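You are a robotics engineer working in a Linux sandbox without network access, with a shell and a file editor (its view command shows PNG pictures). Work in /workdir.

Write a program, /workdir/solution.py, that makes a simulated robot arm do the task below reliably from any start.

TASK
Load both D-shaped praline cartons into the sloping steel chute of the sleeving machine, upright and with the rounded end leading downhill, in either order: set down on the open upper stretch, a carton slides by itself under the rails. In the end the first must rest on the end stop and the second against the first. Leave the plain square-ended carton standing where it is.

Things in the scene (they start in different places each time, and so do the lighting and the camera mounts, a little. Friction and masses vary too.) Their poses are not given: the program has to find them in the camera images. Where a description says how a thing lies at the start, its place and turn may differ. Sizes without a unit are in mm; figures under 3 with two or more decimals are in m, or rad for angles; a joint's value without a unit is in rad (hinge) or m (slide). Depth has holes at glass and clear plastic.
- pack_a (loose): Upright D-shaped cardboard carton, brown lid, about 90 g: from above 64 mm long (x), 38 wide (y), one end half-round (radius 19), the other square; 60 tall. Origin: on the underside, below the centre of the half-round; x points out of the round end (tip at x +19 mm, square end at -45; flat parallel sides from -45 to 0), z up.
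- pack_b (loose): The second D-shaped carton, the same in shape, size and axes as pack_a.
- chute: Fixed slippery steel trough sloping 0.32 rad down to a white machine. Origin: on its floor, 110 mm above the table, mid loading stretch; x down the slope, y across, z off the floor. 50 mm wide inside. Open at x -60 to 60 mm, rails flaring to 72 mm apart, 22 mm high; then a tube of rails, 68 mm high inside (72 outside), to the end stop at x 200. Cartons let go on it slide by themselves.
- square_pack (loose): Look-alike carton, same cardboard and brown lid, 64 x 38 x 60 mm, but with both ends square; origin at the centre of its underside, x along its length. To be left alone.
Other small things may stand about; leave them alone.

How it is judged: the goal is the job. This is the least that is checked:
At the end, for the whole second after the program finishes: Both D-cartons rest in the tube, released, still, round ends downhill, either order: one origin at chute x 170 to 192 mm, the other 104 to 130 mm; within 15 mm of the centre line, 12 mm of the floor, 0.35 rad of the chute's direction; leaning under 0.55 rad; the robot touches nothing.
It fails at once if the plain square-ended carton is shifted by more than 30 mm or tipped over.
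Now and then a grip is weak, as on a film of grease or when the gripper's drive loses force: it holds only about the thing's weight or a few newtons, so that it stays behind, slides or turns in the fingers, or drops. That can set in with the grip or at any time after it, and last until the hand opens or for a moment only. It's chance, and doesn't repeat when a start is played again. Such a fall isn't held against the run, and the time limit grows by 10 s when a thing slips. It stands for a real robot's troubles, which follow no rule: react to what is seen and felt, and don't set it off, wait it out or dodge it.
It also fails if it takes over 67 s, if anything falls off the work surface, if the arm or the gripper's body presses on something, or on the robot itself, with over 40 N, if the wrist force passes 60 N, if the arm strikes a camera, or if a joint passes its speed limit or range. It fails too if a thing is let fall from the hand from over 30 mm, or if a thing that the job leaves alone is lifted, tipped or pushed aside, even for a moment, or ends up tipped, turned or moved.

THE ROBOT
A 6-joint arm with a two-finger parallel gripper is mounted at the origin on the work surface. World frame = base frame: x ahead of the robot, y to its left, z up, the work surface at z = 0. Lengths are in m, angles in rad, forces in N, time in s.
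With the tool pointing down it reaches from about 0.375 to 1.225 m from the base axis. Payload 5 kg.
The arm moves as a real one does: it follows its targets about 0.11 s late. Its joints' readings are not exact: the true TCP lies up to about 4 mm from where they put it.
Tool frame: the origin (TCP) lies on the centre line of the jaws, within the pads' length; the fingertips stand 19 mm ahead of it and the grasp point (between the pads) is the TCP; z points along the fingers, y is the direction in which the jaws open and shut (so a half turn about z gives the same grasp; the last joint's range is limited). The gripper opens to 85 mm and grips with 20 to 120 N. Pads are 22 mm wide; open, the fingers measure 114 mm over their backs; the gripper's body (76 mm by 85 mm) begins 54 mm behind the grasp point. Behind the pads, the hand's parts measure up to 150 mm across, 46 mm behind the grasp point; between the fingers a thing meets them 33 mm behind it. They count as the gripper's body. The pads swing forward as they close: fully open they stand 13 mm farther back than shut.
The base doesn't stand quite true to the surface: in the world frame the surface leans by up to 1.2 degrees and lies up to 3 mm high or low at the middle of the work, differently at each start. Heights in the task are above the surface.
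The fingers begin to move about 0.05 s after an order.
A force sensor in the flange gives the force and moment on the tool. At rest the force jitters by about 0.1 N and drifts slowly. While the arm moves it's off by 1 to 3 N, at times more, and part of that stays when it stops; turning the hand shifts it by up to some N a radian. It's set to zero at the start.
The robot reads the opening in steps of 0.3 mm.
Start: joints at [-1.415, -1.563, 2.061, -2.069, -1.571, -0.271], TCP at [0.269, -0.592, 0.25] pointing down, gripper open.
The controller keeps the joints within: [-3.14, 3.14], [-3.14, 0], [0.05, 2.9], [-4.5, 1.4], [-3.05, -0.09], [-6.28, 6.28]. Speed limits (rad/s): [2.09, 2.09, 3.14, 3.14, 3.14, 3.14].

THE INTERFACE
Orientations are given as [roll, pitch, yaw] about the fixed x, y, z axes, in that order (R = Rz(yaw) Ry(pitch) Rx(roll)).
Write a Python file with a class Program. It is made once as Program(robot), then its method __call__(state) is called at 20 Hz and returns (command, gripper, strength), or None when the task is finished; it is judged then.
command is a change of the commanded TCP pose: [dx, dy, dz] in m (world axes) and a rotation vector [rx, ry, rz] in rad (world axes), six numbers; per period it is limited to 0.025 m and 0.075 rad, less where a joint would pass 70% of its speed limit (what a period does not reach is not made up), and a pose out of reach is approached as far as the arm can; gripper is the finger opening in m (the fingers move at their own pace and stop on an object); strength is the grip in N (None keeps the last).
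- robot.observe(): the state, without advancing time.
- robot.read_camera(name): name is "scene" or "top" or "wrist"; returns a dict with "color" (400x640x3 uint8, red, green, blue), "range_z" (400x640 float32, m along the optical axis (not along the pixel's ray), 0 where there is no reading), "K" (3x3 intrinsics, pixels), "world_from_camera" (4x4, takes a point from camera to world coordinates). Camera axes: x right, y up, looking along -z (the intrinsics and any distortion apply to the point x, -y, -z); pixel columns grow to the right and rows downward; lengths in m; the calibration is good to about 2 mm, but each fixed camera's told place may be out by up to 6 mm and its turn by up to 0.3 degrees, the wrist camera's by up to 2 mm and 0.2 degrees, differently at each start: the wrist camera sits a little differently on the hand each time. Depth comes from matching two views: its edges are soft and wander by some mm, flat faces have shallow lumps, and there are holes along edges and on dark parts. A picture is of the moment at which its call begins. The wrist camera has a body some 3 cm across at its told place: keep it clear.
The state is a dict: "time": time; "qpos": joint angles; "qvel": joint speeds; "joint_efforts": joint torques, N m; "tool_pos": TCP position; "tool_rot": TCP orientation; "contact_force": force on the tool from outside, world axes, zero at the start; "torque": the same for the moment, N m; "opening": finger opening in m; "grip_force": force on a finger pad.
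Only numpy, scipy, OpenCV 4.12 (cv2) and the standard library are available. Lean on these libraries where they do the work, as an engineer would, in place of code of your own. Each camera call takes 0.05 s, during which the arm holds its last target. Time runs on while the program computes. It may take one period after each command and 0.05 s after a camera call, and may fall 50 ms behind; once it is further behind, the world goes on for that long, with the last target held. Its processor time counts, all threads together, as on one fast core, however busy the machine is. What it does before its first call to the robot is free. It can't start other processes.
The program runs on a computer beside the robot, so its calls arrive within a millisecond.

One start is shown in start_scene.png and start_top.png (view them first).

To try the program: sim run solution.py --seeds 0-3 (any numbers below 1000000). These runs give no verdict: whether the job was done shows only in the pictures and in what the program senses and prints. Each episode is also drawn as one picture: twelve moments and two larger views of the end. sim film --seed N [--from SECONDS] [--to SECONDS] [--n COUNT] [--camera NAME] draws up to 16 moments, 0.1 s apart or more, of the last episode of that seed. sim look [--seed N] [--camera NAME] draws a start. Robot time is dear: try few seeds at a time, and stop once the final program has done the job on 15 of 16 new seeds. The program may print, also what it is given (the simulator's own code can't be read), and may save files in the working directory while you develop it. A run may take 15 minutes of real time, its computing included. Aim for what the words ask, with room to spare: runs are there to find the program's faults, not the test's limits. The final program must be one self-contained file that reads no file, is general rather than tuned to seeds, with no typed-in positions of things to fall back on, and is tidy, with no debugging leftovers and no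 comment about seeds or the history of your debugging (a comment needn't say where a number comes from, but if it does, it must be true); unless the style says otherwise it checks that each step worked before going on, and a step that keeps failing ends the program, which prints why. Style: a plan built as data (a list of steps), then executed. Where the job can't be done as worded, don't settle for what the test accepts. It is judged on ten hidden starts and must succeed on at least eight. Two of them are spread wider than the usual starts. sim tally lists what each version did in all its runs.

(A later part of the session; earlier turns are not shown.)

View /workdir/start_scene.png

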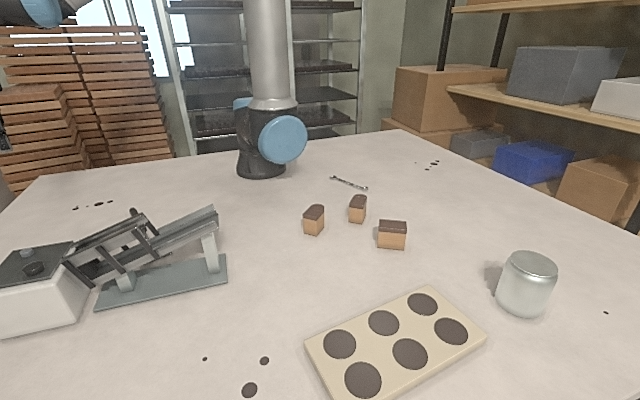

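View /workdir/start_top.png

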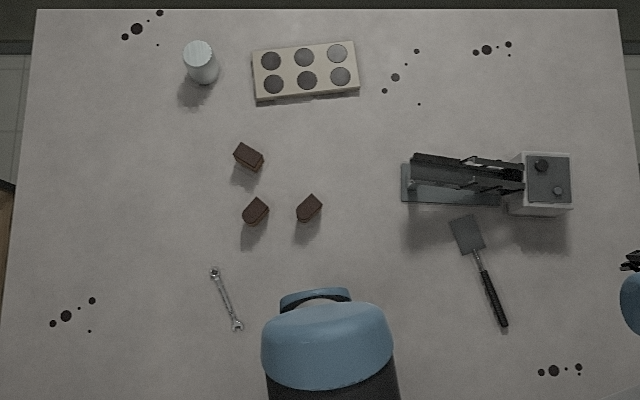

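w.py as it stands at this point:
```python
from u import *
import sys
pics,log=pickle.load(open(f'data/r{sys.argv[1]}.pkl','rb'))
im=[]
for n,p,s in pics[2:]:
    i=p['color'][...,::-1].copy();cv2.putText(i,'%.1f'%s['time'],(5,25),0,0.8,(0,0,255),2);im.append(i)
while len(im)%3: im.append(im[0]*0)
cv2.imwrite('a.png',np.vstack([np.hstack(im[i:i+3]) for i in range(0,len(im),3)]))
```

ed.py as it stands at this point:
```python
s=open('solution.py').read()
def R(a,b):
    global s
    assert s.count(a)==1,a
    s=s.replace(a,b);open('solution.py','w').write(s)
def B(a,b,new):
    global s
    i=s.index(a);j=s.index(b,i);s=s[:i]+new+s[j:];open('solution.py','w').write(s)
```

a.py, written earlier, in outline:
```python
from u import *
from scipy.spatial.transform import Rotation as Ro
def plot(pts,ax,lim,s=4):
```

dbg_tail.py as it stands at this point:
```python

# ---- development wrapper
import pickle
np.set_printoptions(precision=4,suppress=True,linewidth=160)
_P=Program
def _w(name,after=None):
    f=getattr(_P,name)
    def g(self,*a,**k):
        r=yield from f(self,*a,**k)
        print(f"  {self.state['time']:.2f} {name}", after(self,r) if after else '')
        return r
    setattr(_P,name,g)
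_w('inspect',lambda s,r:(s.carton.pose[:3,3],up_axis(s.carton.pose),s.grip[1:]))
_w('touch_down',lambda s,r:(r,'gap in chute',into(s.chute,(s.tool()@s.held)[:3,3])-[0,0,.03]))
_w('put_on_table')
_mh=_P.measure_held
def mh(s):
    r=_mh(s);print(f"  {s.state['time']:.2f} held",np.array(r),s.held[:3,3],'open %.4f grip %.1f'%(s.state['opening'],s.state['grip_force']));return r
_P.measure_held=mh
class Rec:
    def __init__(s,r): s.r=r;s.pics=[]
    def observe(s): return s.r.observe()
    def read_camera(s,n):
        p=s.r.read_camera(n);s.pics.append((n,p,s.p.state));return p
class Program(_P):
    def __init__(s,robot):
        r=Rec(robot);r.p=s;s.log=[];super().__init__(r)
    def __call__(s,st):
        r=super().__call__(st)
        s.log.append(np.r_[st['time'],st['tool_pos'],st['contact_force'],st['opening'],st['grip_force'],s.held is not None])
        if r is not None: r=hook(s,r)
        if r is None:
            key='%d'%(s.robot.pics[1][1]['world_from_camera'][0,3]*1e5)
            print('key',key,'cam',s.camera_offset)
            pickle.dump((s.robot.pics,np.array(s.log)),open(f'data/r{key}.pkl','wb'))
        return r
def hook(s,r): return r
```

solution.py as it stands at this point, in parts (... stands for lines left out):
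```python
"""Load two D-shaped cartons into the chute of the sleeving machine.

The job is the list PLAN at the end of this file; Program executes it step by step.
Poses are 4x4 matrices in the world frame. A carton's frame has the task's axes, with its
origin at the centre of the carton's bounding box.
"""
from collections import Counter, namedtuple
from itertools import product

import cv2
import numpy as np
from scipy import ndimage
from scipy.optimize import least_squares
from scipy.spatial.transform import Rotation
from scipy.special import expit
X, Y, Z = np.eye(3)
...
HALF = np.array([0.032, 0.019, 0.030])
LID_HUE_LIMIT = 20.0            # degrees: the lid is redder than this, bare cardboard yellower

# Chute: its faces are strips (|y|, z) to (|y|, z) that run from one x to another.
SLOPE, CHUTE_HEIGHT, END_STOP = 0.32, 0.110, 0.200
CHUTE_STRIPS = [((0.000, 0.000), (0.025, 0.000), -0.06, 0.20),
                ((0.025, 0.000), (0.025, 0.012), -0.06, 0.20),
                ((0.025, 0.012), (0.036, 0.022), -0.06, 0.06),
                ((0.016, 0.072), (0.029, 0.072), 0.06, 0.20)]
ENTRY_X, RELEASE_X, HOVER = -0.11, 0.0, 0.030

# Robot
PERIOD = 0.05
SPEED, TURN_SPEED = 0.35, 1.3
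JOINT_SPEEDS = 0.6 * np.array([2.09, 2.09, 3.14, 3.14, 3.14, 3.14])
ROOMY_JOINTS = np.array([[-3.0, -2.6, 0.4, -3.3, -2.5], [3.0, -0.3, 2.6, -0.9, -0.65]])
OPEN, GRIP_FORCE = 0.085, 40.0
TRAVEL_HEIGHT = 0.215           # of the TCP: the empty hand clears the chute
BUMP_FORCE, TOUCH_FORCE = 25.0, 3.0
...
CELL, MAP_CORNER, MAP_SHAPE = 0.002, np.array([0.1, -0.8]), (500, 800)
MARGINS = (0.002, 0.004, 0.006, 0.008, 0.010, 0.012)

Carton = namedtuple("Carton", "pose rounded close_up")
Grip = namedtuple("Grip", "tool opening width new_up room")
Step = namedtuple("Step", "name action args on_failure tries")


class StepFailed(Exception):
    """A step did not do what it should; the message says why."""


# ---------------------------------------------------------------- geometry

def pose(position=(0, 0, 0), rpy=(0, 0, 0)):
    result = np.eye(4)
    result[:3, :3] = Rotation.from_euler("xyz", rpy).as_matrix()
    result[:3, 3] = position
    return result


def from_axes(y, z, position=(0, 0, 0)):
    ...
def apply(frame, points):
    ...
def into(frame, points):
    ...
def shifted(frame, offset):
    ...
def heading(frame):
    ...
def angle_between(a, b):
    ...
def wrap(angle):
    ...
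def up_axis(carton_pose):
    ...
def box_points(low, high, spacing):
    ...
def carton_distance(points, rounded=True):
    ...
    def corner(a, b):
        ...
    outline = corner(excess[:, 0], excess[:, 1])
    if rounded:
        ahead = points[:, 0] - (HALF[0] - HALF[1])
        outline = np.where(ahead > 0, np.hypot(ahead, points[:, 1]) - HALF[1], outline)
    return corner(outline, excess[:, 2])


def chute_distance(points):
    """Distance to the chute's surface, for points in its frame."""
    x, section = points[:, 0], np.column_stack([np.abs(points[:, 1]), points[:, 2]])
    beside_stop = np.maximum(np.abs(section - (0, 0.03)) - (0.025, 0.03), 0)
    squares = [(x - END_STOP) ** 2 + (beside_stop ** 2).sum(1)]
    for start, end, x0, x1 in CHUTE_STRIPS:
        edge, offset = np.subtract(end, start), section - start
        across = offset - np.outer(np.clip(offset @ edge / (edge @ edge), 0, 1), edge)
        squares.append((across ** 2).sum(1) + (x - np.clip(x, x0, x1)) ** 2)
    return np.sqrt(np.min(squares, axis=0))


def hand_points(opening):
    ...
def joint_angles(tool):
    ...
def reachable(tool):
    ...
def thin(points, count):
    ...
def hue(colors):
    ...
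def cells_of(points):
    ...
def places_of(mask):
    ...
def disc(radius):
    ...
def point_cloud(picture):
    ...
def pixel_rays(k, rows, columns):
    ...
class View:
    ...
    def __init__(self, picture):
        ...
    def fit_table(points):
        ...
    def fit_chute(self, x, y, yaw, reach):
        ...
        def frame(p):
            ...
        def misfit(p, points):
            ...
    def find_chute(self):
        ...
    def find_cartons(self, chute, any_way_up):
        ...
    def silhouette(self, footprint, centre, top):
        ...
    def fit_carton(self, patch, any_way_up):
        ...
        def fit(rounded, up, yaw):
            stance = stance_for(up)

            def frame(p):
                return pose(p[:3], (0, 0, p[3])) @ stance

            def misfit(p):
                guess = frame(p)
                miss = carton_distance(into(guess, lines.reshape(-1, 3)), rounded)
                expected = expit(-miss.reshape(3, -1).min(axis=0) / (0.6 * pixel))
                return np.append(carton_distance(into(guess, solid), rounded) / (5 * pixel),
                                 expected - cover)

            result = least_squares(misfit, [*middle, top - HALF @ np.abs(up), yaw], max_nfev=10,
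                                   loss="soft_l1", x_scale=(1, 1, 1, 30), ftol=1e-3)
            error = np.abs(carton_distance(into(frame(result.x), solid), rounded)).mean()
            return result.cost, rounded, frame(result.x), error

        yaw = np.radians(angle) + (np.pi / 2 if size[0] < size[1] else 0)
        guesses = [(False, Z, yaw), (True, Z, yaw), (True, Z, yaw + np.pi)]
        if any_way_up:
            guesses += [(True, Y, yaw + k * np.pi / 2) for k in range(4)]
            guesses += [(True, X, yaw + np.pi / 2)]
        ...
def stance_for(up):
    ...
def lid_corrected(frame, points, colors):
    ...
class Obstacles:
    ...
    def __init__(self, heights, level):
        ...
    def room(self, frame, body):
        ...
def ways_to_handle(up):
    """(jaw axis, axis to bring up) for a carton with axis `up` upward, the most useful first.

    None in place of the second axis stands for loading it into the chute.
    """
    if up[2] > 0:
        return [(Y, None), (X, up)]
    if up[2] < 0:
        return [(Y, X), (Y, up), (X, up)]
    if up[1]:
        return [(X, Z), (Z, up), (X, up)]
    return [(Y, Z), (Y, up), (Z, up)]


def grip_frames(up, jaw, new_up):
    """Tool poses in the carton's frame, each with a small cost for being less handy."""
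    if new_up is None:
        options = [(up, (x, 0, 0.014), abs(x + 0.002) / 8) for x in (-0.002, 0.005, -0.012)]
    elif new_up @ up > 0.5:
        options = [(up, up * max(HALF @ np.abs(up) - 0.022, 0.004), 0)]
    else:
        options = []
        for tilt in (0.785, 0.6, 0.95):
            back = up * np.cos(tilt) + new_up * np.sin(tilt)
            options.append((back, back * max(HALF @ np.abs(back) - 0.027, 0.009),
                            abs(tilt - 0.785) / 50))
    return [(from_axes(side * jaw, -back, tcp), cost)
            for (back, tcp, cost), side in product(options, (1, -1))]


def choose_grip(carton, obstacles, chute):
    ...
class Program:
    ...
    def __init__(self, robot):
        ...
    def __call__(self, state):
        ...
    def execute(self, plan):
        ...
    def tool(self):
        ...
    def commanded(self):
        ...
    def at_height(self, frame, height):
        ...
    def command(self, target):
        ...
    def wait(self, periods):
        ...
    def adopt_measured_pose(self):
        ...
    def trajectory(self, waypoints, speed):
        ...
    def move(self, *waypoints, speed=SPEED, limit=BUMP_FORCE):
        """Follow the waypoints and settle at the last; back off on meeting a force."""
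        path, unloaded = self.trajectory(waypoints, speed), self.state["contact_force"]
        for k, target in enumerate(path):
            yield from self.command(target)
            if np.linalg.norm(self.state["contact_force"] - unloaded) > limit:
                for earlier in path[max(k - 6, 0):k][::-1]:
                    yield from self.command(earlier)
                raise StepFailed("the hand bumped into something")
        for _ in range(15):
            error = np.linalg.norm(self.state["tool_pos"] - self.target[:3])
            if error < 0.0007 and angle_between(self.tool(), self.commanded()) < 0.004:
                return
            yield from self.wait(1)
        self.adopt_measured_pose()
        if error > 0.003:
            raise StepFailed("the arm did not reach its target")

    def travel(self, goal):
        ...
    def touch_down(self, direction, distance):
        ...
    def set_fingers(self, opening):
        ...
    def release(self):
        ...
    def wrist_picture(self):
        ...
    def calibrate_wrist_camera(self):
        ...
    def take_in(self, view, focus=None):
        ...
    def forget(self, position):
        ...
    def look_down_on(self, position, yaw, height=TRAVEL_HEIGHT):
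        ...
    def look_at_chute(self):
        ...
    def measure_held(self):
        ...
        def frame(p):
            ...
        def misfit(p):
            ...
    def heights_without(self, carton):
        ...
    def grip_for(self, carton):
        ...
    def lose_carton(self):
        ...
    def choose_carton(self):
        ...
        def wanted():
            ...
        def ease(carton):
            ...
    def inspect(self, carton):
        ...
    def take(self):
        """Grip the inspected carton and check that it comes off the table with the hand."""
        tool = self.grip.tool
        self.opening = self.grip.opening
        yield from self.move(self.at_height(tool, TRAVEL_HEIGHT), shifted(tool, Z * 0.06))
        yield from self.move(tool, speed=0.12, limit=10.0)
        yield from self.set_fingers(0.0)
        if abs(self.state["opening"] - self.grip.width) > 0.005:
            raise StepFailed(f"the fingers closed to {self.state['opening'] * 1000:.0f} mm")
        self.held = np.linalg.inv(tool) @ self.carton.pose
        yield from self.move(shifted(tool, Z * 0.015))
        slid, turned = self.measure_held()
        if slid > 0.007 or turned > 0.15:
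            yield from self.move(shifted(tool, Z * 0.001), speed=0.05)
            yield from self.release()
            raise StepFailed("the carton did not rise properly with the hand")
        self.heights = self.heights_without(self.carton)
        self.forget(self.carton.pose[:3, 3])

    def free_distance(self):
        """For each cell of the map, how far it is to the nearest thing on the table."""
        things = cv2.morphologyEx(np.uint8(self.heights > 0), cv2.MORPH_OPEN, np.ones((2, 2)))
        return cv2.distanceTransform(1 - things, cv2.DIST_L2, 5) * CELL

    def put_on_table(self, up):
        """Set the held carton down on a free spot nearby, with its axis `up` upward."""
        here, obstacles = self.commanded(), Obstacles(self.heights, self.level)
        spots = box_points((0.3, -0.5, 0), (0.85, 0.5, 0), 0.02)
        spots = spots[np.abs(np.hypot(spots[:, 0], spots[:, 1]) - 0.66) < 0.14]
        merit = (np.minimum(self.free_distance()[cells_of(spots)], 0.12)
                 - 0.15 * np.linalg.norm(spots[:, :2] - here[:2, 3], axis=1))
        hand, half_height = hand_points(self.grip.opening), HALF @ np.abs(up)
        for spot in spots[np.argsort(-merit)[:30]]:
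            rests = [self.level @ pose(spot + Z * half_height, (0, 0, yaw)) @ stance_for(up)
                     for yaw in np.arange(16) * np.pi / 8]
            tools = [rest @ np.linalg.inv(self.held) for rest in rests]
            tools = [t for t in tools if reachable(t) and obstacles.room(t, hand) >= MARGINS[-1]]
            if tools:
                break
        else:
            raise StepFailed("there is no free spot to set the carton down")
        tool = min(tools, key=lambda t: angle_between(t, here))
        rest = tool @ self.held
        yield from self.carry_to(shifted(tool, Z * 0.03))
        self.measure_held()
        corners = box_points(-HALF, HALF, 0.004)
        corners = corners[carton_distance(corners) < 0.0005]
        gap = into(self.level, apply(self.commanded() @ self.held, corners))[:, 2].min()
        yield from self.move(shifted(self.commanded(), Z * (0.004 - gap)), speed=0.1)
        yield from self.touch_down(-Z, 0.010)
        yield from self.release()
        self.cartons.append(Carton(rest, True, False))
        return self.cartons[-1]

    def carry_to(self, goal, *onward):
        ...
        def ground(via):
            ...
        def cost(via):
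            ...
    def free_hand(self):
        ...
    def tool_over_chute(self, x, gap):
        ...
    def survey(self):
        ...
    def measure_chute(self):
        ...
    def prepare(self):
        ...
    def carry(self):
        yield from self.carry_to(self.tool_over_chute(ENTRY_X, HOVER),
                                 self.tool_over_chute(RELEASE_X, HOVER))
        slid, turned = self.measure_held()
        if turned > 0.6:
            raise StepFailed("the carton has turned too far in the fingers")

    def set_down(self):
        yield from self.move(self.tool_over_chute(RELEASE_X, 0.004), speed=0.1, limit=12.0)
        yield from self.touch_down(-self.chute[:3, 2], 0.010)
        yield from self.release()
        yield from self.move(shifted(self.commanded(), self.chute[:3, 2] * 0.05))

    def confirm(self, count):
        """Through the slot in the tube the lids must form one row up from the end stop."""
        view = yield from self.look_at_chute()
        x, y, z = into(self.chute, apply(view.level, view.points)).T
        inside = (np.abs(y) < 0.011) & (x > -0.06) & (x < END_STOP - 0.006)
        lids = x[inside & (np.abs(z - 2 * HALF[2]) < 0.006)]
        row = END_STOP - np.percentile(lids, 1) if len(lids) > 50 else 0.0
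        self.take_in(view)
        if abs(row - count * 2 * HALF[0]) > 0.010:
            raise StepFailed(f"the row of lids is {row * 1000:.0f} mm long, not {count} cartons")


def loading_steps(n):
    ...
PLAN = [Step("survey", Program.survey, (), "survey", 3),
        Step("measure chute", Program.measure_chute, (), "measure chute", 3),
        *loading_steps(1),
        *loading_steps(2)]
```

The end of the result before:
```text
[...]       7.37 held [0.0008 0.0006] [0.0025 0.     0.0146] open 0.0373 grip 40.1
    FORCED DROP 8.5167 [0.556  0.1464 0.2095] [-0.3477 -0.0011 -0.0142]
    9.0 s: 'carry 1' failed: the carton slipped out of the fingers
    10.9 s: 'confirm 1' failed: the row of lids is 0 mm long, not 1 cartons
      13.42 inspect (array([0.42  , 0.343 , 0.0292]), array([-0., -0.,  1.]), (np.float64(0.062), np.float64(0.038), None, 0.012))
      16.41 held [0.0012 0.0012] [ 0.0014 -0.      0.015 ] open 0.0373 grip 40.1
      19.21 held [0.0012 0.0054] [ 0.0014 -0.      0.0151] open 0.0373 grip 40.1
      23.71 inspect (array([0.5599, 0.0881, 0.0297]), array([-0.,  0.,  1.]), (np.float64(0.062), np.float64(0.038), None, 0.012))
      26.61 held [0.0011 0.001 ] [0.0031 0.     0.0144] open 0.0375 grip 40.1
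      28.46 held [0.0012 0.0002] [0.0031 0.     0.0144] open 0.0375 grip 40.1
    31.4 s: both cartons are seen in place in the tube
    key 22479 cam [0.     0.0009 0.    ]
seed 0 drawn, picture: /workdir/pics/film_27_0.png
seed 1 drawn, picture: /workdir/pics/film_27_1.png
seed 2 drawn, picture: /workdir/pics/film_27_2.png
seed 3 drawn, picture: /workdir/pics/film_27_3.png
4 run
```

```bash
cd /workdir; python3 w.py 24764; python3 -c "
import cv2
a=cv2.imread('a.png');print(a.shape);cv2.imwrite('a.png',a[800:])"; sim film --seed 1 --from 35 --to 43 --n 16
```

View /workdir/a.png

View /workdir/pics/film_27_2.png

```text
(2400, 1920, 3)
picture: /workdir/pics/part_0_1.png
```

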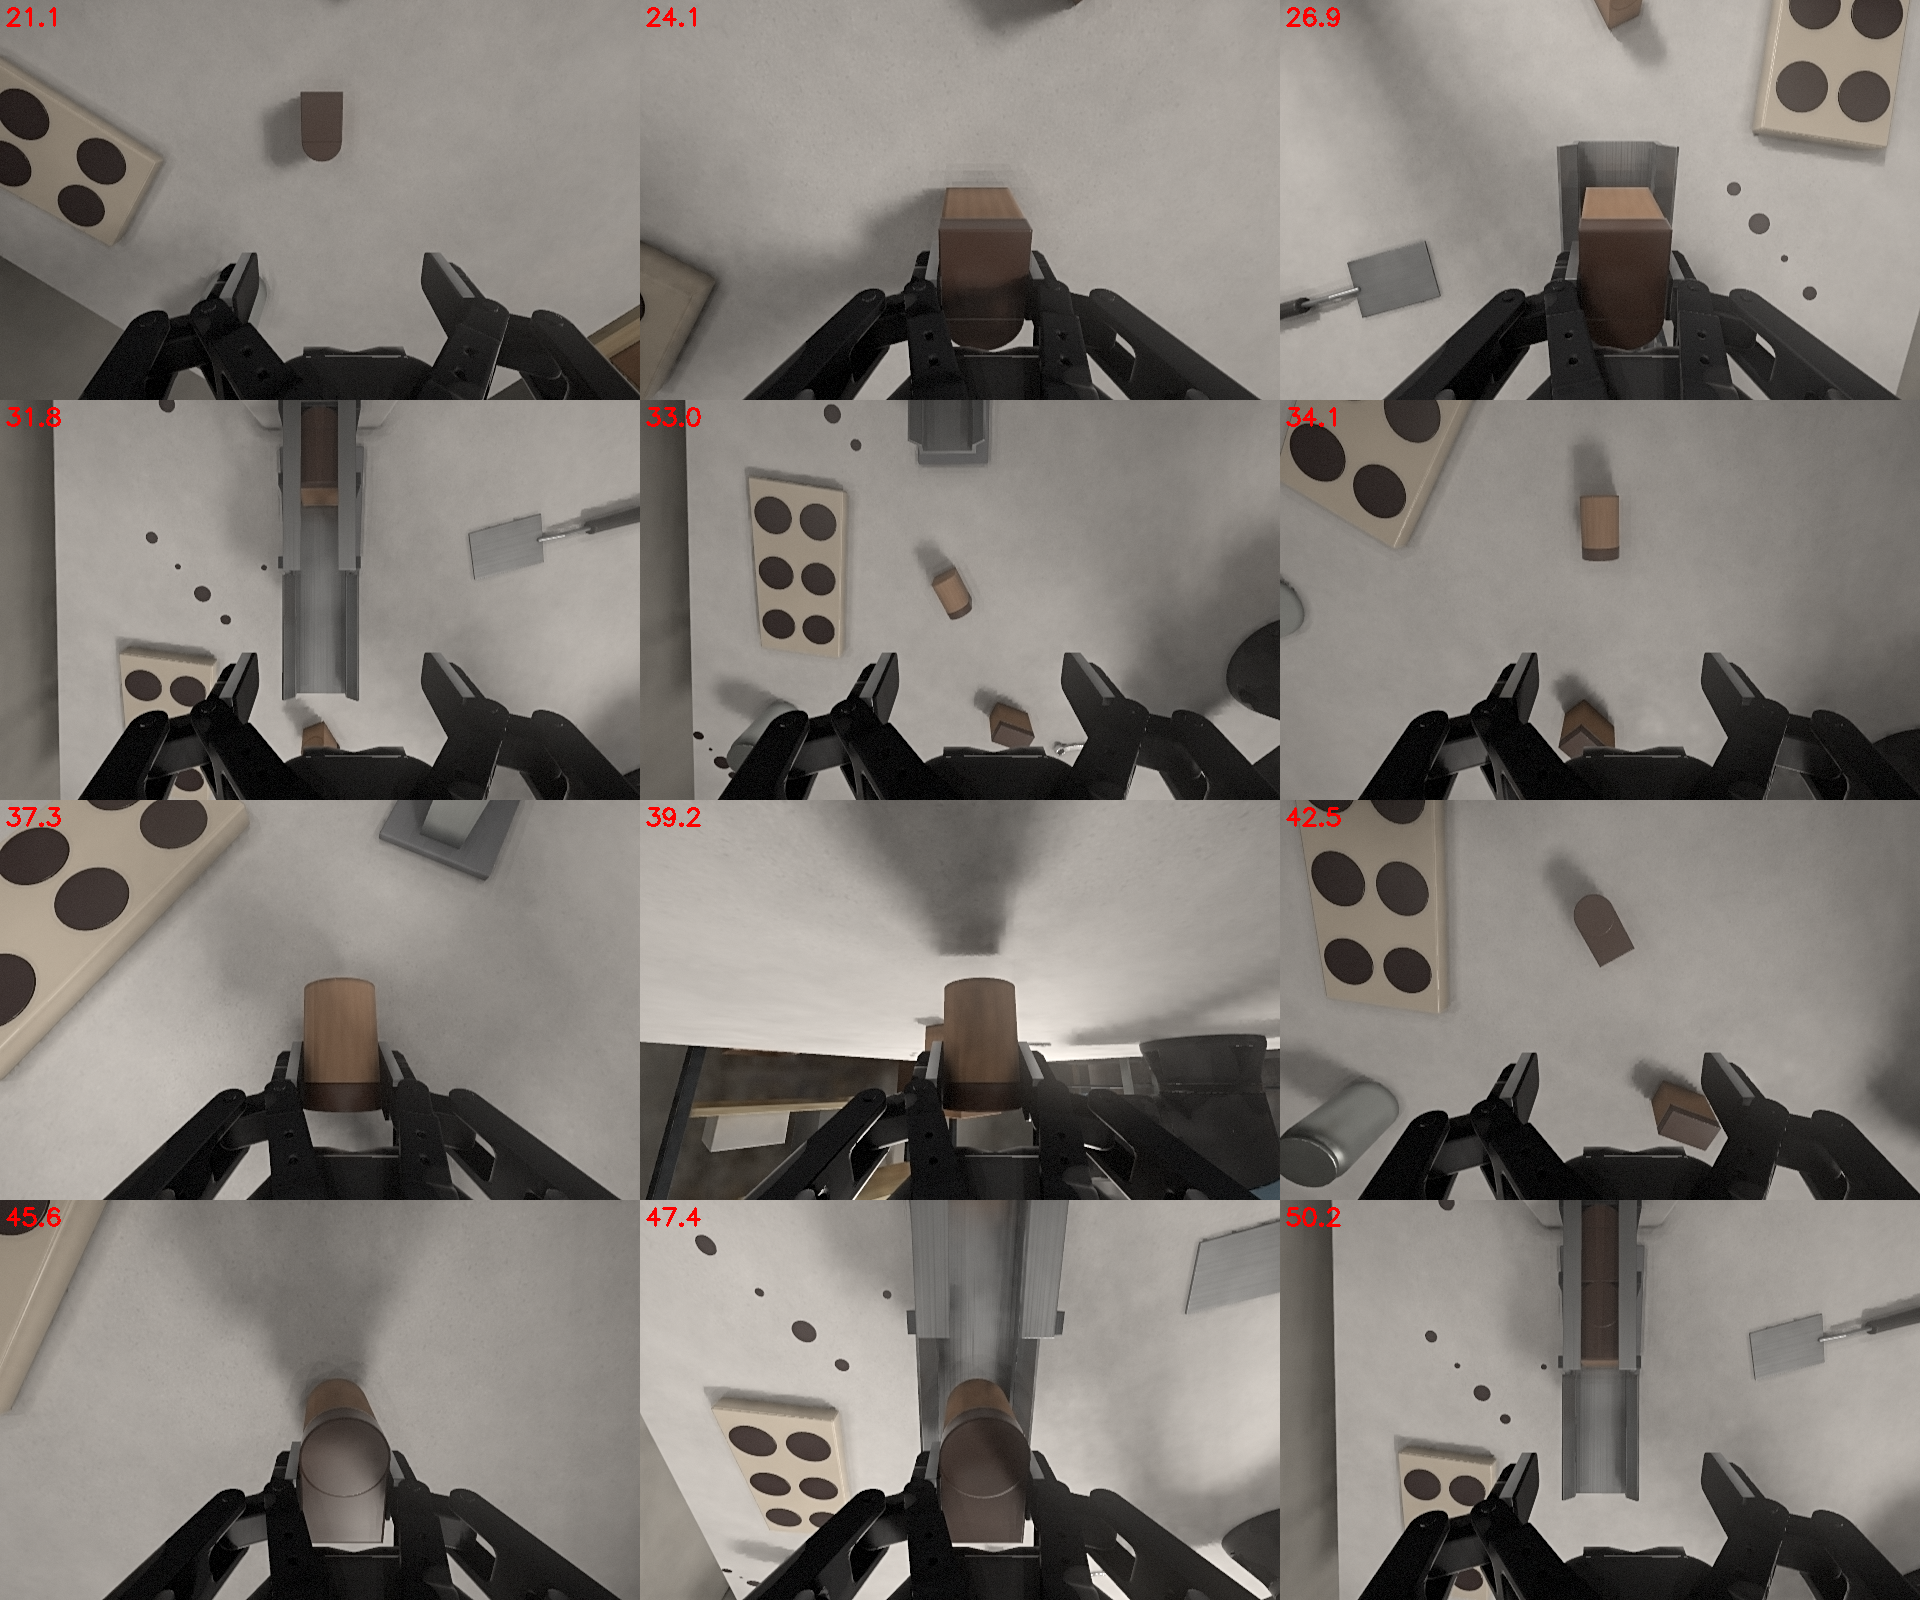

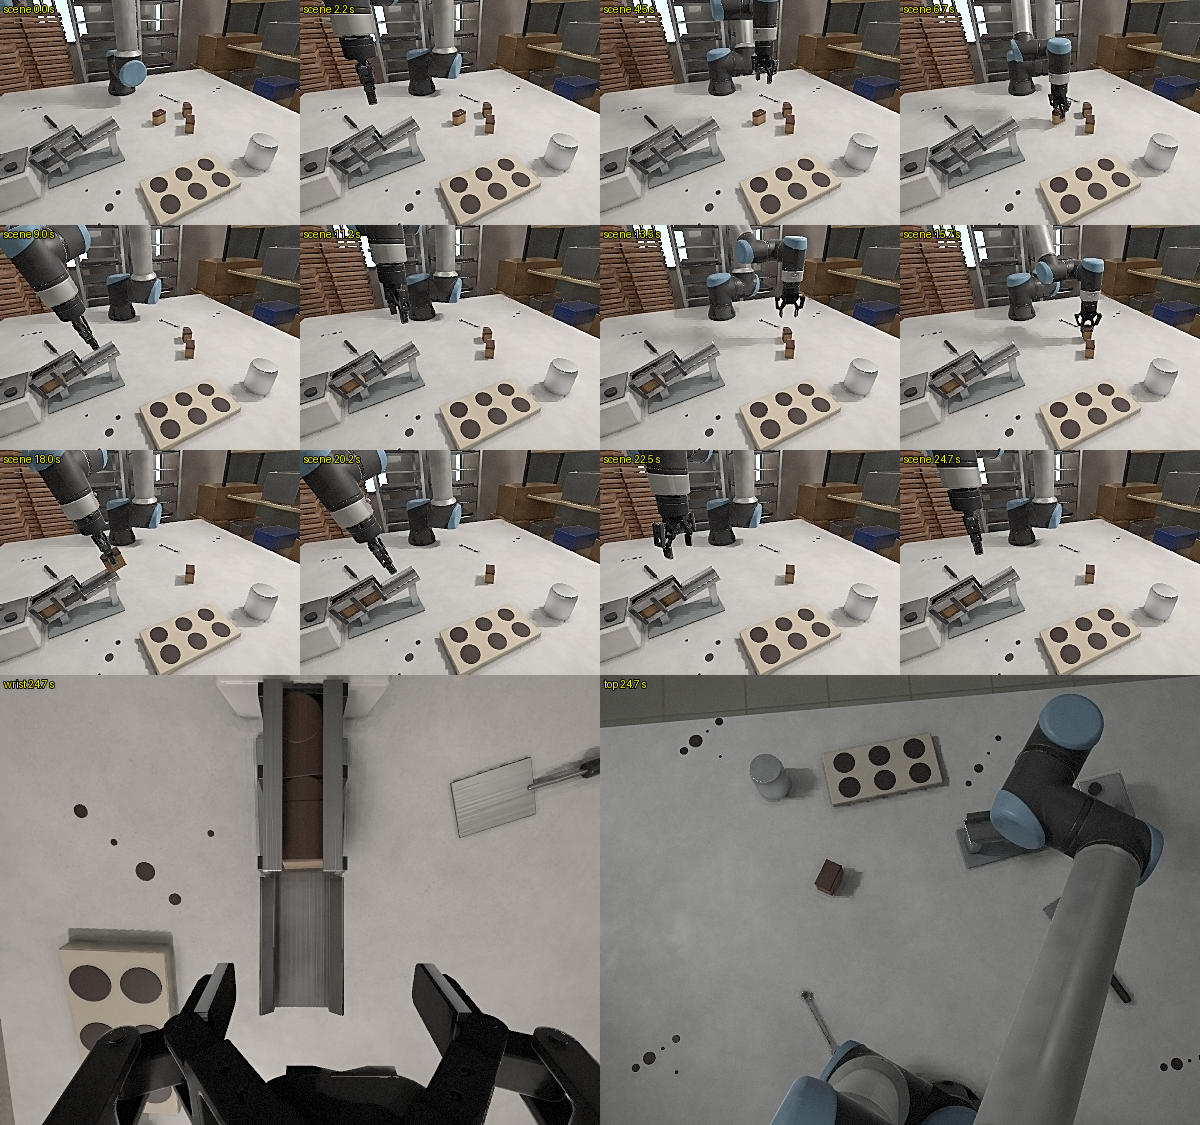

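```bash
cd /workdir; python3 - <<'E'
from ed import *
R("guesses += [(True, X, yaw + np.pi / 2)]","guesses += [(True, X, yaw)]")
R("ENTRY_X, RELEASE_X, HOVER = -0.11, 0.0, 0.030","ENTRY_X, RELEASE_X, HOVER = -0.11, -0.008, 0.030")
R('''class StepFailed(Exception):
    """A step did not do what it should; the message says why."""
''','''class StepFailed(Exception):
    """A step did not do what it should; the message says why."""


class Bumped(StepFailed):
    """A move met an unexpected force."""
''')
B("        path, unloaded = self.trajectory","        for _ in range(15)",'''        path = self.trajectory(waypoints, speed)
        recent = deque([self.state["contact_force"]], maxlen=6)     # the sensor's zero wanders
        for k, target in enumerate(path):
            yield from self.command(target)
            recent.append(self.state["contact_force"])
            if np.linalg.norm(recent[-1] - recent[0]) > limit:
                for earlier in path[max(k - 8, 0):max(k - 1, 0)][::-1]:
                    yield from self.command(earlier)
                yield from self.wait(4)
                raise Bumped("the hand bumped into something")
''')
R("import Counter, namedtuple","import Counter, deque, namedtuple")
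R('''        return [(Y, None), (X, up)]''','''        return [(Y, None), (X, up), (Y, up)]''')
B("    elif new_up @ up > 0.5:","    return [(from_axes",'''    else:
        if new_up @ up > 0.5:
            toward, tilts = np.cross(jaw, up), (0, 0.4, -0.4, 0.8, -0.8)
        else:
            toward, tilts = new_up, (0.785, 0.6, 0.95)
        options = []
        for tilt in tilts:
            back = up * np.cos(tilt) + toward * np.sin(tilt)
            options.append((back, back * max(HALF @ np.abs(back) - 0.024, 0.006),
                            abs(tilt - tilts[0]) / 100))
''')
R('''        slid, turned = self.measure_held()
        if slid > 0.007 or turned > 0.15:
            yield from self.move(shifted(tool, Z * 0.001), speed=0.05)
            yield from self.release()
            raise StepFailed("the carton did not rise properly with the hand")
''','''        slid, turned = self.measure_held()
        force = self.state["grip_force"]
        if slid > 0.007 or turned > 0.15 or force < GRIP_FORCE / 3:
            yield from self.lower_onto(self.level, self.commanded)
            yield from self.release()
            raise StepFailed(f"poor grip: {force:.0f} N, slid {slid * 1000:.0f} mm, "
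                             f"turned {turned:.2f} rad")
''')
B("        self.measure_held()\n        corners","        yield from self.release()\n        self.cartons.append",'''        yield from self.lower_onto(self.level, self.commanded)
''')
R('''    def free_distance(self):''','''    def lower_onto(self, support, aim):
        """Lower the held carton, from the tool pose aim(), until it rests on a frame's xy plane."""
        def gap(tool):
            return into(support, apply(tool @ self.held, CARTON_POINTS))[:, 2].min()

        down = -support[:3, 2]
        self.measure_held()
        for _ in range(3):
            approach = min(gap(aim()), 0.008)
            try:
                yield from self.move(shifted(aim(), down * (gap(aim()) - approach)),
                                     speed=0.07, limit=8.0)
                if (yield from self.touch_down(down, approach + 0.006)):
                    return
            except Bumped:
                pass
            self.measure_held()
            if gap(self.tool()) < 0.003:
                return
        raise StepFailed("the carton does not come to rest on its support")

    def free_distance(self):''')
R('''def chute_distance(points):''','''def carton_points():
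    points = box_points(-HALF, HALF, 0.004)
    return points[np.abs(carton_distance(points)) < 0.001]


def chute_distance(points):''')
R("CARTON_POINTS","carton_points()")
B("        slid, turned = self.measure_held()\n        if turned > 0.6","    def confirm",'''        _, turned = self.measure_held()
        if turned > 0.4:
            raise StepFailed("the carton has turned too far in the fingers")

    def set_down(self):
        over_chute = self.tool_over_chute(RELEASE_X, HOVER)
        yield from self.lower_onto(self.chute, lambda: over_chute)
        yield from self.release()
        yield from self.move(shifted(self.commanded(), self.chute[:3, 2] * 0.05))

''')
# aim is a fixed pose in every use
R("def lower_onto(self, support, aim):","def lower_onto(self, support, tool):")
R('"""Lower the held carton, from the tool pose aim(), until it rests on a frame\'s xy plane."""','"""Lower the held carton from a tool pose until it rests on the support\'s xy plane."""')
R('''        def gap(tool):
            return into(support, apply(tool @ self.held, carton_points()))[:, 2].min()

        down = -support[:3, 2]
        self.measure_held()
''','''        def gap(frame):
            return into(support, apply(frame @ self.held, carton_points()))[:, 2].min()

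        down = -support[:3, 2]
''')
R("min(gap(aim()), 0.008)","min(gap(tool), 0.008)")
R('''shifted(aim(), down * (gap(aim()) - approach)),
                                     speed''','''shifted(tool, down * (gap(tool) - approach)),
                                     speed''')
R('''            yield from self.lower_onto(self.level, self.commanded)
            yield''','''            yield from self.lower_onto(self.level, self.commanded())
            yield''')
R('''        yield from self.lower_onto(self.level, self.commanded)
''','''        self.measure_held()
        yield from self.lower_onto(self.level, self.commanded())
''')
R('''        over_chute = self.tool_over_chute(RELEASE_X, HOVER)
        yield from self.lower_onto(self.chute, lambda: over_chute)
''','''        yield from self.lower_onto(self.chute, self.tool_over_chute(RELEASE_X, HOVER))
''')
E
cat >> dbg_tail.py <<'E'
_fc=View.fit_carton
E
sed -i 's/s.grip\[1:\]))/float(s.grip.opening),float(s.grip.width),s.grip.new_up,s.grip.room,"tilt %.2f"%np.arccos(-s.grip.tool[2,2])))/' dbg_tail.py
(cat solution.py dbg_tail.py hook_drop.py; echo 'DLO,DHI,SALT=1.2,2.3,1') > drop.py; sim run drop.py --seeds 10-17 | cut -c1-170 | grep -v -e touch_down -e drawn -e printed
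```

```text
seed 10: ran (35.03 s, 0.62 s of it while the program computed)
  peaks (forces smoothed over 0.04 s; joint_speed as a share of its limit): {'wrist_N': 12.21, 'joint_speed': 0.44}
      4.28 inspect (array([0.3728, 0.2687, 0.0324]), array([-0.,  0.,  1.]), 0.062, 0.038, None, 0.012, 'tilt 0.02')
      7.10 held [0.0013 0.001 ] [0.0033 0.     0.0137] open 0.0375 grip 40.0
    FORCED DROP 8.0 [0.4526 0.2068 0.1816] [-0.3007 -0.1711 -0.0279]
    8.5 s: 'carry 1' failed: the carton slipped out of the fingers
    10.4 s: 'confirm 1' failed: the row of lids is 0 mm long, not 1 cartons
      12.80 inspect (array([0.5199, 0.3263, 0.0316]), array([-0.,  0.,  1.]), 0.062, 0.038, None, 0.012, 'tilt 0.02')
      15.71 held [0.0008 0.0012] [-0.0026  0.      0.0145] open 0.0375 grip 40.1
      18.61 held [0.0009 0.0001] [-0.0028  0.      0.0144] open 0.0375 grip 40.1
      25.71 inspect (array([0.5037, 0.1863, 0.03  ]), array([-0., -0.,  1.]), 0.062, 0.038, None, 0.012, 'tilt 0.02')
      28.62 held [0.0012 0.0028] [0.0032 0.     0.0137] open 0.0375 grip 40.1
      30.52 held [0.0013 0.0004] [0.0032 0.     0.0137] open 0.0375 grip 40.1
    33.7 s: both cartons are seen in place in the tube
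    key 28073 cam [-0.     -0.0004 -0.    ]
seed 11: ran (47.23 s, 0.73 s of it while the program computed)
  peaks (forces smoothed over 0.04 s; joint_speed as a share of its limit): {'wrist_N': 18.34, 'joint_speed': 0.59}
      3.70 inspect (array([0.5479, 0.0003, 0.0265]), array([ 0., -0.,  1.]), 0.062, 0.038, None, 0.012, 'tilt 0.00')
      6.66 held [0.0019 0.0011] [0.0039 0.     0.0138] open 0.0375 grip 40.1
    FORCED DROP 7.5583 [ 0.5726 -0.0635  0.2093] [-0.1794 -0.0089  0.0461]
    8.1 s: 'carry 1' failed: the carton slipped out of the fingers
    9.8 s: 'confirm 1' failed: the row of lids is 0 mm long, not 1 cartons
      12.01 inspect (array([0.481 , 0.1495, 0.025 ]), array([-0.,  0.,  1.]), 0.062, 0.038, None, 0.012, 'tilt 0.01')
      14.97 held [0.0017 0.0046] [-0.0003  0.      0.0138] open 0.0375 grip 40.1
      18.17 held [0.0017 0.0035] [-0.0003  0.      0.0138] open 0.0375 grip 40.1
      25.57 inspect (array([ 0.5748, -0.0263,  0.0286]), array([ 1., -0., -0.]), 0.062, 0.038, array([0., 0., 1.]), 0.012, 'tilt 0.79')
      28.89 held [0.0049 0.0054] [0.0012 0.     0.0246] open 0.0370 grip 40.0
      34.89 held [0.0066 0.0633] [-0.0008  0.      0.0264] open 0.0370 grip 43.7
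      36.39 put_on_table 
      37.99 inspect (array([ 0.5707, -0.0185,  0.0269]), array([ 0., -0.,  1.]), 0.062, 0.038, None, 0.012, 'tilt 0.00')
      40.82 held [0.0018 0.0001] [0.0038 0.     0.014 ] open 0.0375 grip 40.1
      42.72 held [0.0019 0.0018] [0.0039 0.     0.0139] open 0.0375 grip 40.1
    45.8 s: both cartons are seen in place in the tube
    key 22294 cam [0.     0.0014 0.    ]
seed 12: ran (47.18 s, 0.92 s of it while the program computed)
  peaks (forces smoothed over 0.04 s; joint_speed as a share of its limit): {'wrist_N': 14.69, 'joint_speed': 0.58}
      4.29 inspect (array([0.6088, 0.2613, 0.0322]), array([ 0., -0.,  1.]), 0.062, 0.038, None, 0.012, 'tilt 0.01')
      7.16 held [0.001  0.0001] [-0.0026  0.      0.0148] open 0.0373 grip 40.1
    FORCED DROP 8.0583 [0.5968 0.2161 0.1805] [-0.2192  0.0607 -0.0022]
    8.6 s: 'carry 1' failed: the carton slipped out of the fingers
    11.8 s: 'confirm 1' failed: the row of lids is 0 mm long, not 1 cartons
      14.21 inspect (array([0.4832, 0.3912, 0.0293]), array([ 0., -0.,  1.]), 0.062, 0.038, None, 0.012, 'tilt 0.01')
      17.16 held [0.0009 0.0004] [-0.0025  0.      0.0148] open 0.0373 grip 40.1
      19.86 held [0.0009 0.0033] [-0.0026  0.      0.0147] open 0.0373 grip 40.1
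      26.85 inspect (array([0.5521, 0.2233, 0.0199]), array([ 0., -1.,  0.]), 0.085, 0.064, array([0., 0., 1.]), 0.012, 'tilt 0.78')
      30.92 held [0.0025 0.0026] [0.0002 0.     0.0082] open 0.0628 grip 43.6
      33.12 held [0.0025 0.0041] [0.     0.     0.0081] open 0.0628 grip 43.8
      35.17 put_on_table 
      37.57 inspect (array([0.5542, 0.2217, 0.0316]), array([-0.,  0.,  1.]), 0.062, 0.038, None, 0.012, 'tilt 0.01')
      40.48 held [0.0006 0.0002] [ 0.0022 -0.      0.0146] open 0.0373 grip 40.1
      42.48 held [0.0006 0.0008] [ 0.0022 -0.      0.0146] open 0.0373 grip 40.1
    45.7 s: both cartons are seen in place in the tube
    key 22877 cam [0.     0.0006 0.    ]
seed 13: ran (55.08 s, 0.97 s of it while the program computed)
  peaks (forces smoothed over 0.04 s; joint_speed as a share of its limit): {'wrist_N': 22.68, 'joint_speed': 0.59}
      4.33 inspect (array([0.4838, 0.2515, 0.0317]), array([-0.,  0.,  1.]), 0.062, 0.038, None, 0.012, 'tilt 0.02')
      7.22 held [0.006  0.0027] [-0.0026  0.      0.02  ] open 0.0373 grip 43.8
    FORCED DROP 8.225 [0.5037 0.2064 0.1708] [-0.1939 -0.1375 -0.0027]
    8.7 s: 'carry 1' failed: the carton slipped out of the fingers
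    11.4 s: 'confirm 1' failed: the row of lids is 0 mm long, not 1 cartons
      13.73 inspect (array([0.3674, 0.319 , 0.0331]), array([0., 0., 1.]), 0.062, 0.038, None, 0.012, 'tilt 0.02')
      16.60 held [0.0002 0.0014] [-0.0021 -0.      0.0142] open 0.0375 grip 40.1
      19.95 held [0.0003 0.0028] [-0.0022 -0.      0.0142] open 0.0378 grip 16.1
      26.86 inspect (array([0.4696, 0.2093, 0.0199]), array([-0., -1., -0.]), 0.08399999999999999, 0.06, array([-0., -1., -0.]), 0.01, 'tilt 0.38')
      30.29 held [0.0023 0.0038] [0.0011 0.     0.008 ] open 0.0593 grip 43.1
      31.54 held [0.0051 0.0457] [-0.0013  0.      0.011 ] open 0.0590 grip 47.0
      33.59 put_on_table 
      35.14 inspect (array([0.435 , 0.3029, 0.021 ]), array([-0., -1., -0.]), 0.085, 0.064, array([0., 0., 1.]), 0.012, 'tilt 0.80')
      38.95 held [0.0018 0.0066] [-0.0011  0.      0.0093] open 0.0628 grip 43.7
      41.35 held [0.0016 0.0089] [-0.0009  0.      0.0094] open 0.0628 grip 43.8
      43.30 put_on_table 
      45.65 inspect (array([0.4351, 0.3029, 0.0326]), array([ 0., -0.,  1.]), 0.062, 0.038, None, 0.012, 'tilt 0.02')
      48.52 held [0.0008 0.0028] [0.0013 0.     0.0145] open 0.0375 grip 40.1
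      50.52 held [0.0008 0.0006] [0.0014 0.     0.0145] open 0.0375 grip 40.1
    53.7 s: both cartons are seen in place in the tube
    key 27558 cam [0.     0.0018 0.    ]
seed 14: ran (38.36 s, 0.71 s of it while the program computed)
  peaks (forces smoothed over 0.04 s; joint_speed as a share of its limit): {'wrist_N': 12.56, 'joint_speed': 0.5}
      4.47 inspect (array([0.5022, 0.32  , 0.0293]), array([-0., -0.,  1.]), 0.062, 0.038, None, 0.012, 'tilt 0.01')
      7.42 held [0.0013 0.0007] [-0.0023  0.      0.0152] open 0.0373 grip 40.1
    FORCED DROP 8.6667 [0.5908 0.1405 0.2034] [-0.3459  0.1548 -0.0206]
    9.2 s: 'carry 1' failed: the carton slipped out of the fingers
    12.4 s: 'confirm 1' failed: the row of lids is 0 mm long, not 1 cartons
      15.32 inspect (array([0.4835, 0.423 , 0.0285]), array([-0., -0.,  1.]), 0.062, 0.038, None, 0.012, 'tilt 0.01')
      18.19 held [0.0016 0.0009] [-0.0029 -0.      0.0153] open 0.0373 grip 40.1
      21.04 held [0.0016 0.0026] [-0.0029 -0.      0.0153] open 0.0373 grip 40.1
      28.99 inspect (array([0.5802, 0.0803, 0.031 ]), array([0., 0., 1.]), 0.062, 0.038, None, 0.012, 'tilt 0.00')
      31.91 held [0.0023 0.0018] [ 0.0043 -0.      0.0145] open 0.0375 grip 40.1
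      33.81 held [0.0024 0.0008] [ 0.0043 -0.      0.0145] open 0.0375 grip 40.1
    37.0 s: both cartons are seen in place in the tube
    key 24534 cam [0.     0.0012 0.    ]
seed 15: ran (29.02 s, 0.92 s of it while the program computed)
  peaks (forces smoothed over 0.04 s; joint_speed as a share of its limit): {'wrist_N': 11.76, 'joint_speed': 0.38}
      3.81 inspect (array([0.5452, 0.116 , 0.0285]), array([-0.,  0.,  1.]), 0.062, 0.038, None, 0.012, 'tilt 0.02')
      6.65 held [0.0028 0.0023] [ 0.0048 -0.      0.0136] open 0.0375 grip 40.1
    FORCED DROP 7.85 [0.5521 0.0837 0.2218] [-0.1428 -0.0025  0.0705]
    8.3 s: 'carry 1' failed: the carton slipped out of the fingers
    10.1 s: 'confirm 1' failed: the row of lids is 0 mm long, not 1 cartons
      11.95 inspect (array([0.5138, 0.2312, 0.0303]), array([-0.,  0.,  1.]), 0.062, 0.038, None, 0.012, 'tilt 0.02')
      14.86 held [0.0026 0.0035] [ 0.0046 -0.      0.0138] open 0.0375 grip 40.1
      16.71 held [0.0028 0.0026] [ 0.0048 -0.      0.0138] open 0.0375 grip 40.1
    21.8 s: 'prepare 2' failed: from close up this carton is the square-ended one
    24.6 s: 'prepare 2' failed: there is no room for the fingers at the carton
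    25.5 s: 'prepare 2' failed: there is no room for the fingers at the carton
    26.4 s: 'prepare 2' failed: there is no room for the fingers at the carton
    27.2 s: 'prepare 2' failed: there is no room for the fingers at the carton
    Stopping: 'prepare 2' failed 5 times: there is no room for the fingers at the carton
    key 22889 cam [-0.    -0.001 -0.   ]
seed 16: ran (42.76 s, 0.81 s of it while the program computed)
  peaks (forces smoothed over 0.04 s; joint_speed as a share of its limit): {'wrist_N': 12.82, 'joint_speed': 0.46}
      4.21 inspect (array([0.5459, 0.1925, 0.0313]), array([-0.,  0.,  1.]), 0.062, 0.038, None, 0.012, 'tilt 0.01')
      7.10 held [0.0012 0.0007] [-0.0008  0.      0.0139] open 0.0375 grip 40.1
    FORCED DROP 8.9 [0.6348 0.1002 0.2239] [-0.2009 -0.0363  0.05  ]
    9.4 s: 'carry 1' failed: the carton slipped out of the fingers
    12.7 s: 'confirm 1' failed: the row of lids is 0 mm long, not 1 cartons
      14.52 inspect (array([0.602 , 0.1184, 0.0315]), array([ 0., -0.,  1.]), 0.062, 0.038, None, 0.012, 'tilt 0.01')
      17.43 held [0.0142 0.0046] [ 0.0031 -0.      0.0282] open 0.0378 grip 3.6
      18.38 held [0.0086 0.0005] [ 0.0031 -0.      0.0225] open 0.0378 grip 4.9
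    18.8 s: 'take 1' failed: poor grip: 4 N, slid 14 mm, turned 0.00 rad
      20.38 inspect (array([0.6002, 0.1187, 0.0315]), array([ 0., -0.,  1.]), 0.062, 0.038, None, 0.012, 'tilt 0.01')
      23.27 held [0.002  0.0002] [0.0039 0.     0.0136] open 0.0375 grip 40.1
      24.98 held [0.0019 0.0023] [0.0039 0.     0.0136] open 0.0375 grip 40.1
      29.73 inspect (array([0.4529, 0.1558, 0.0318]), array([-0.,  0.,  1.]), 0.062, 0.038, None, 0.012, 'tilt 0.01')
      32.61 held [0.0018 0.004 ] [-0.0002  0.      0.0138] open 0.0375 grip 40.1
      36.16 held [0.0016 0.007 ] [-0.0004  0.      0.0139] open 0.0375 grip 40.1
    41.4 s: both cartons are seen in place in the tube
    key 24101 cam [0.     0.0005 0.    ]
seed 17: ran (37.07 s, 0.57 s of it while the program computed)
  peaks (forces smoothed over 0.04 s; joint_speed as a share of its limit): {'wrist_N': 9.61, 'joint_speed': 0.53}
      3.78 inspect (array([0.4971, 0.0657, 0.0324]), array([ 0., -0.,  1.]), 0.062, 0.038, None, 0.012, 'tilt 0.02')
      6.78 held [0.0013 0.0003] [-0.0008  0.      0.0145] open 0.0373 grip 40.1
    FORCED DROP 8.175 [ 0.5453 -0.079   0.2226] [-0.1841 -0.0308  0.0554]
    8.7 s: 'carry 1' failed: the carton slipped out of the fingers
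    12.5 s: 'confirm 1' failed: the row of lids is 0 mm long, not 1 cartons
      14.07 inspect (array([ 0.5779, -0.0791,  0.0303]), array([-0.,  0.,  1.]), 0.062, 0.038, None, 0.012, 'tilt 0.02')
      16.98 held [0.0019 0.0012] [0.0038 0.     0.0144] open 0.0373 grip 40.0
      18.63 held [0.0018 0.003 ] [0.0038 0.     0.0144] open 0.0373 grip 40.0
      24.38 inspect (array([0.5548, 0.3558, 0.0378]), array([0., 0., 1.]), 0.062, 0.038, None, 0.012, 'tilt 0.02')
      27.27 held [0.0011 0.0018] [-0.0024 -0.      0.0151] open 0.0373 grip 40.1
      30.32 held [0.0011 0.008 ] [-0.0025 -0.      0.015 ] open 0.0373 grip 40.1
    35.7 s: both cartons are seen in place in the tube
    key 25844 cam [0.     0.0004 0.    ]
8 run
```

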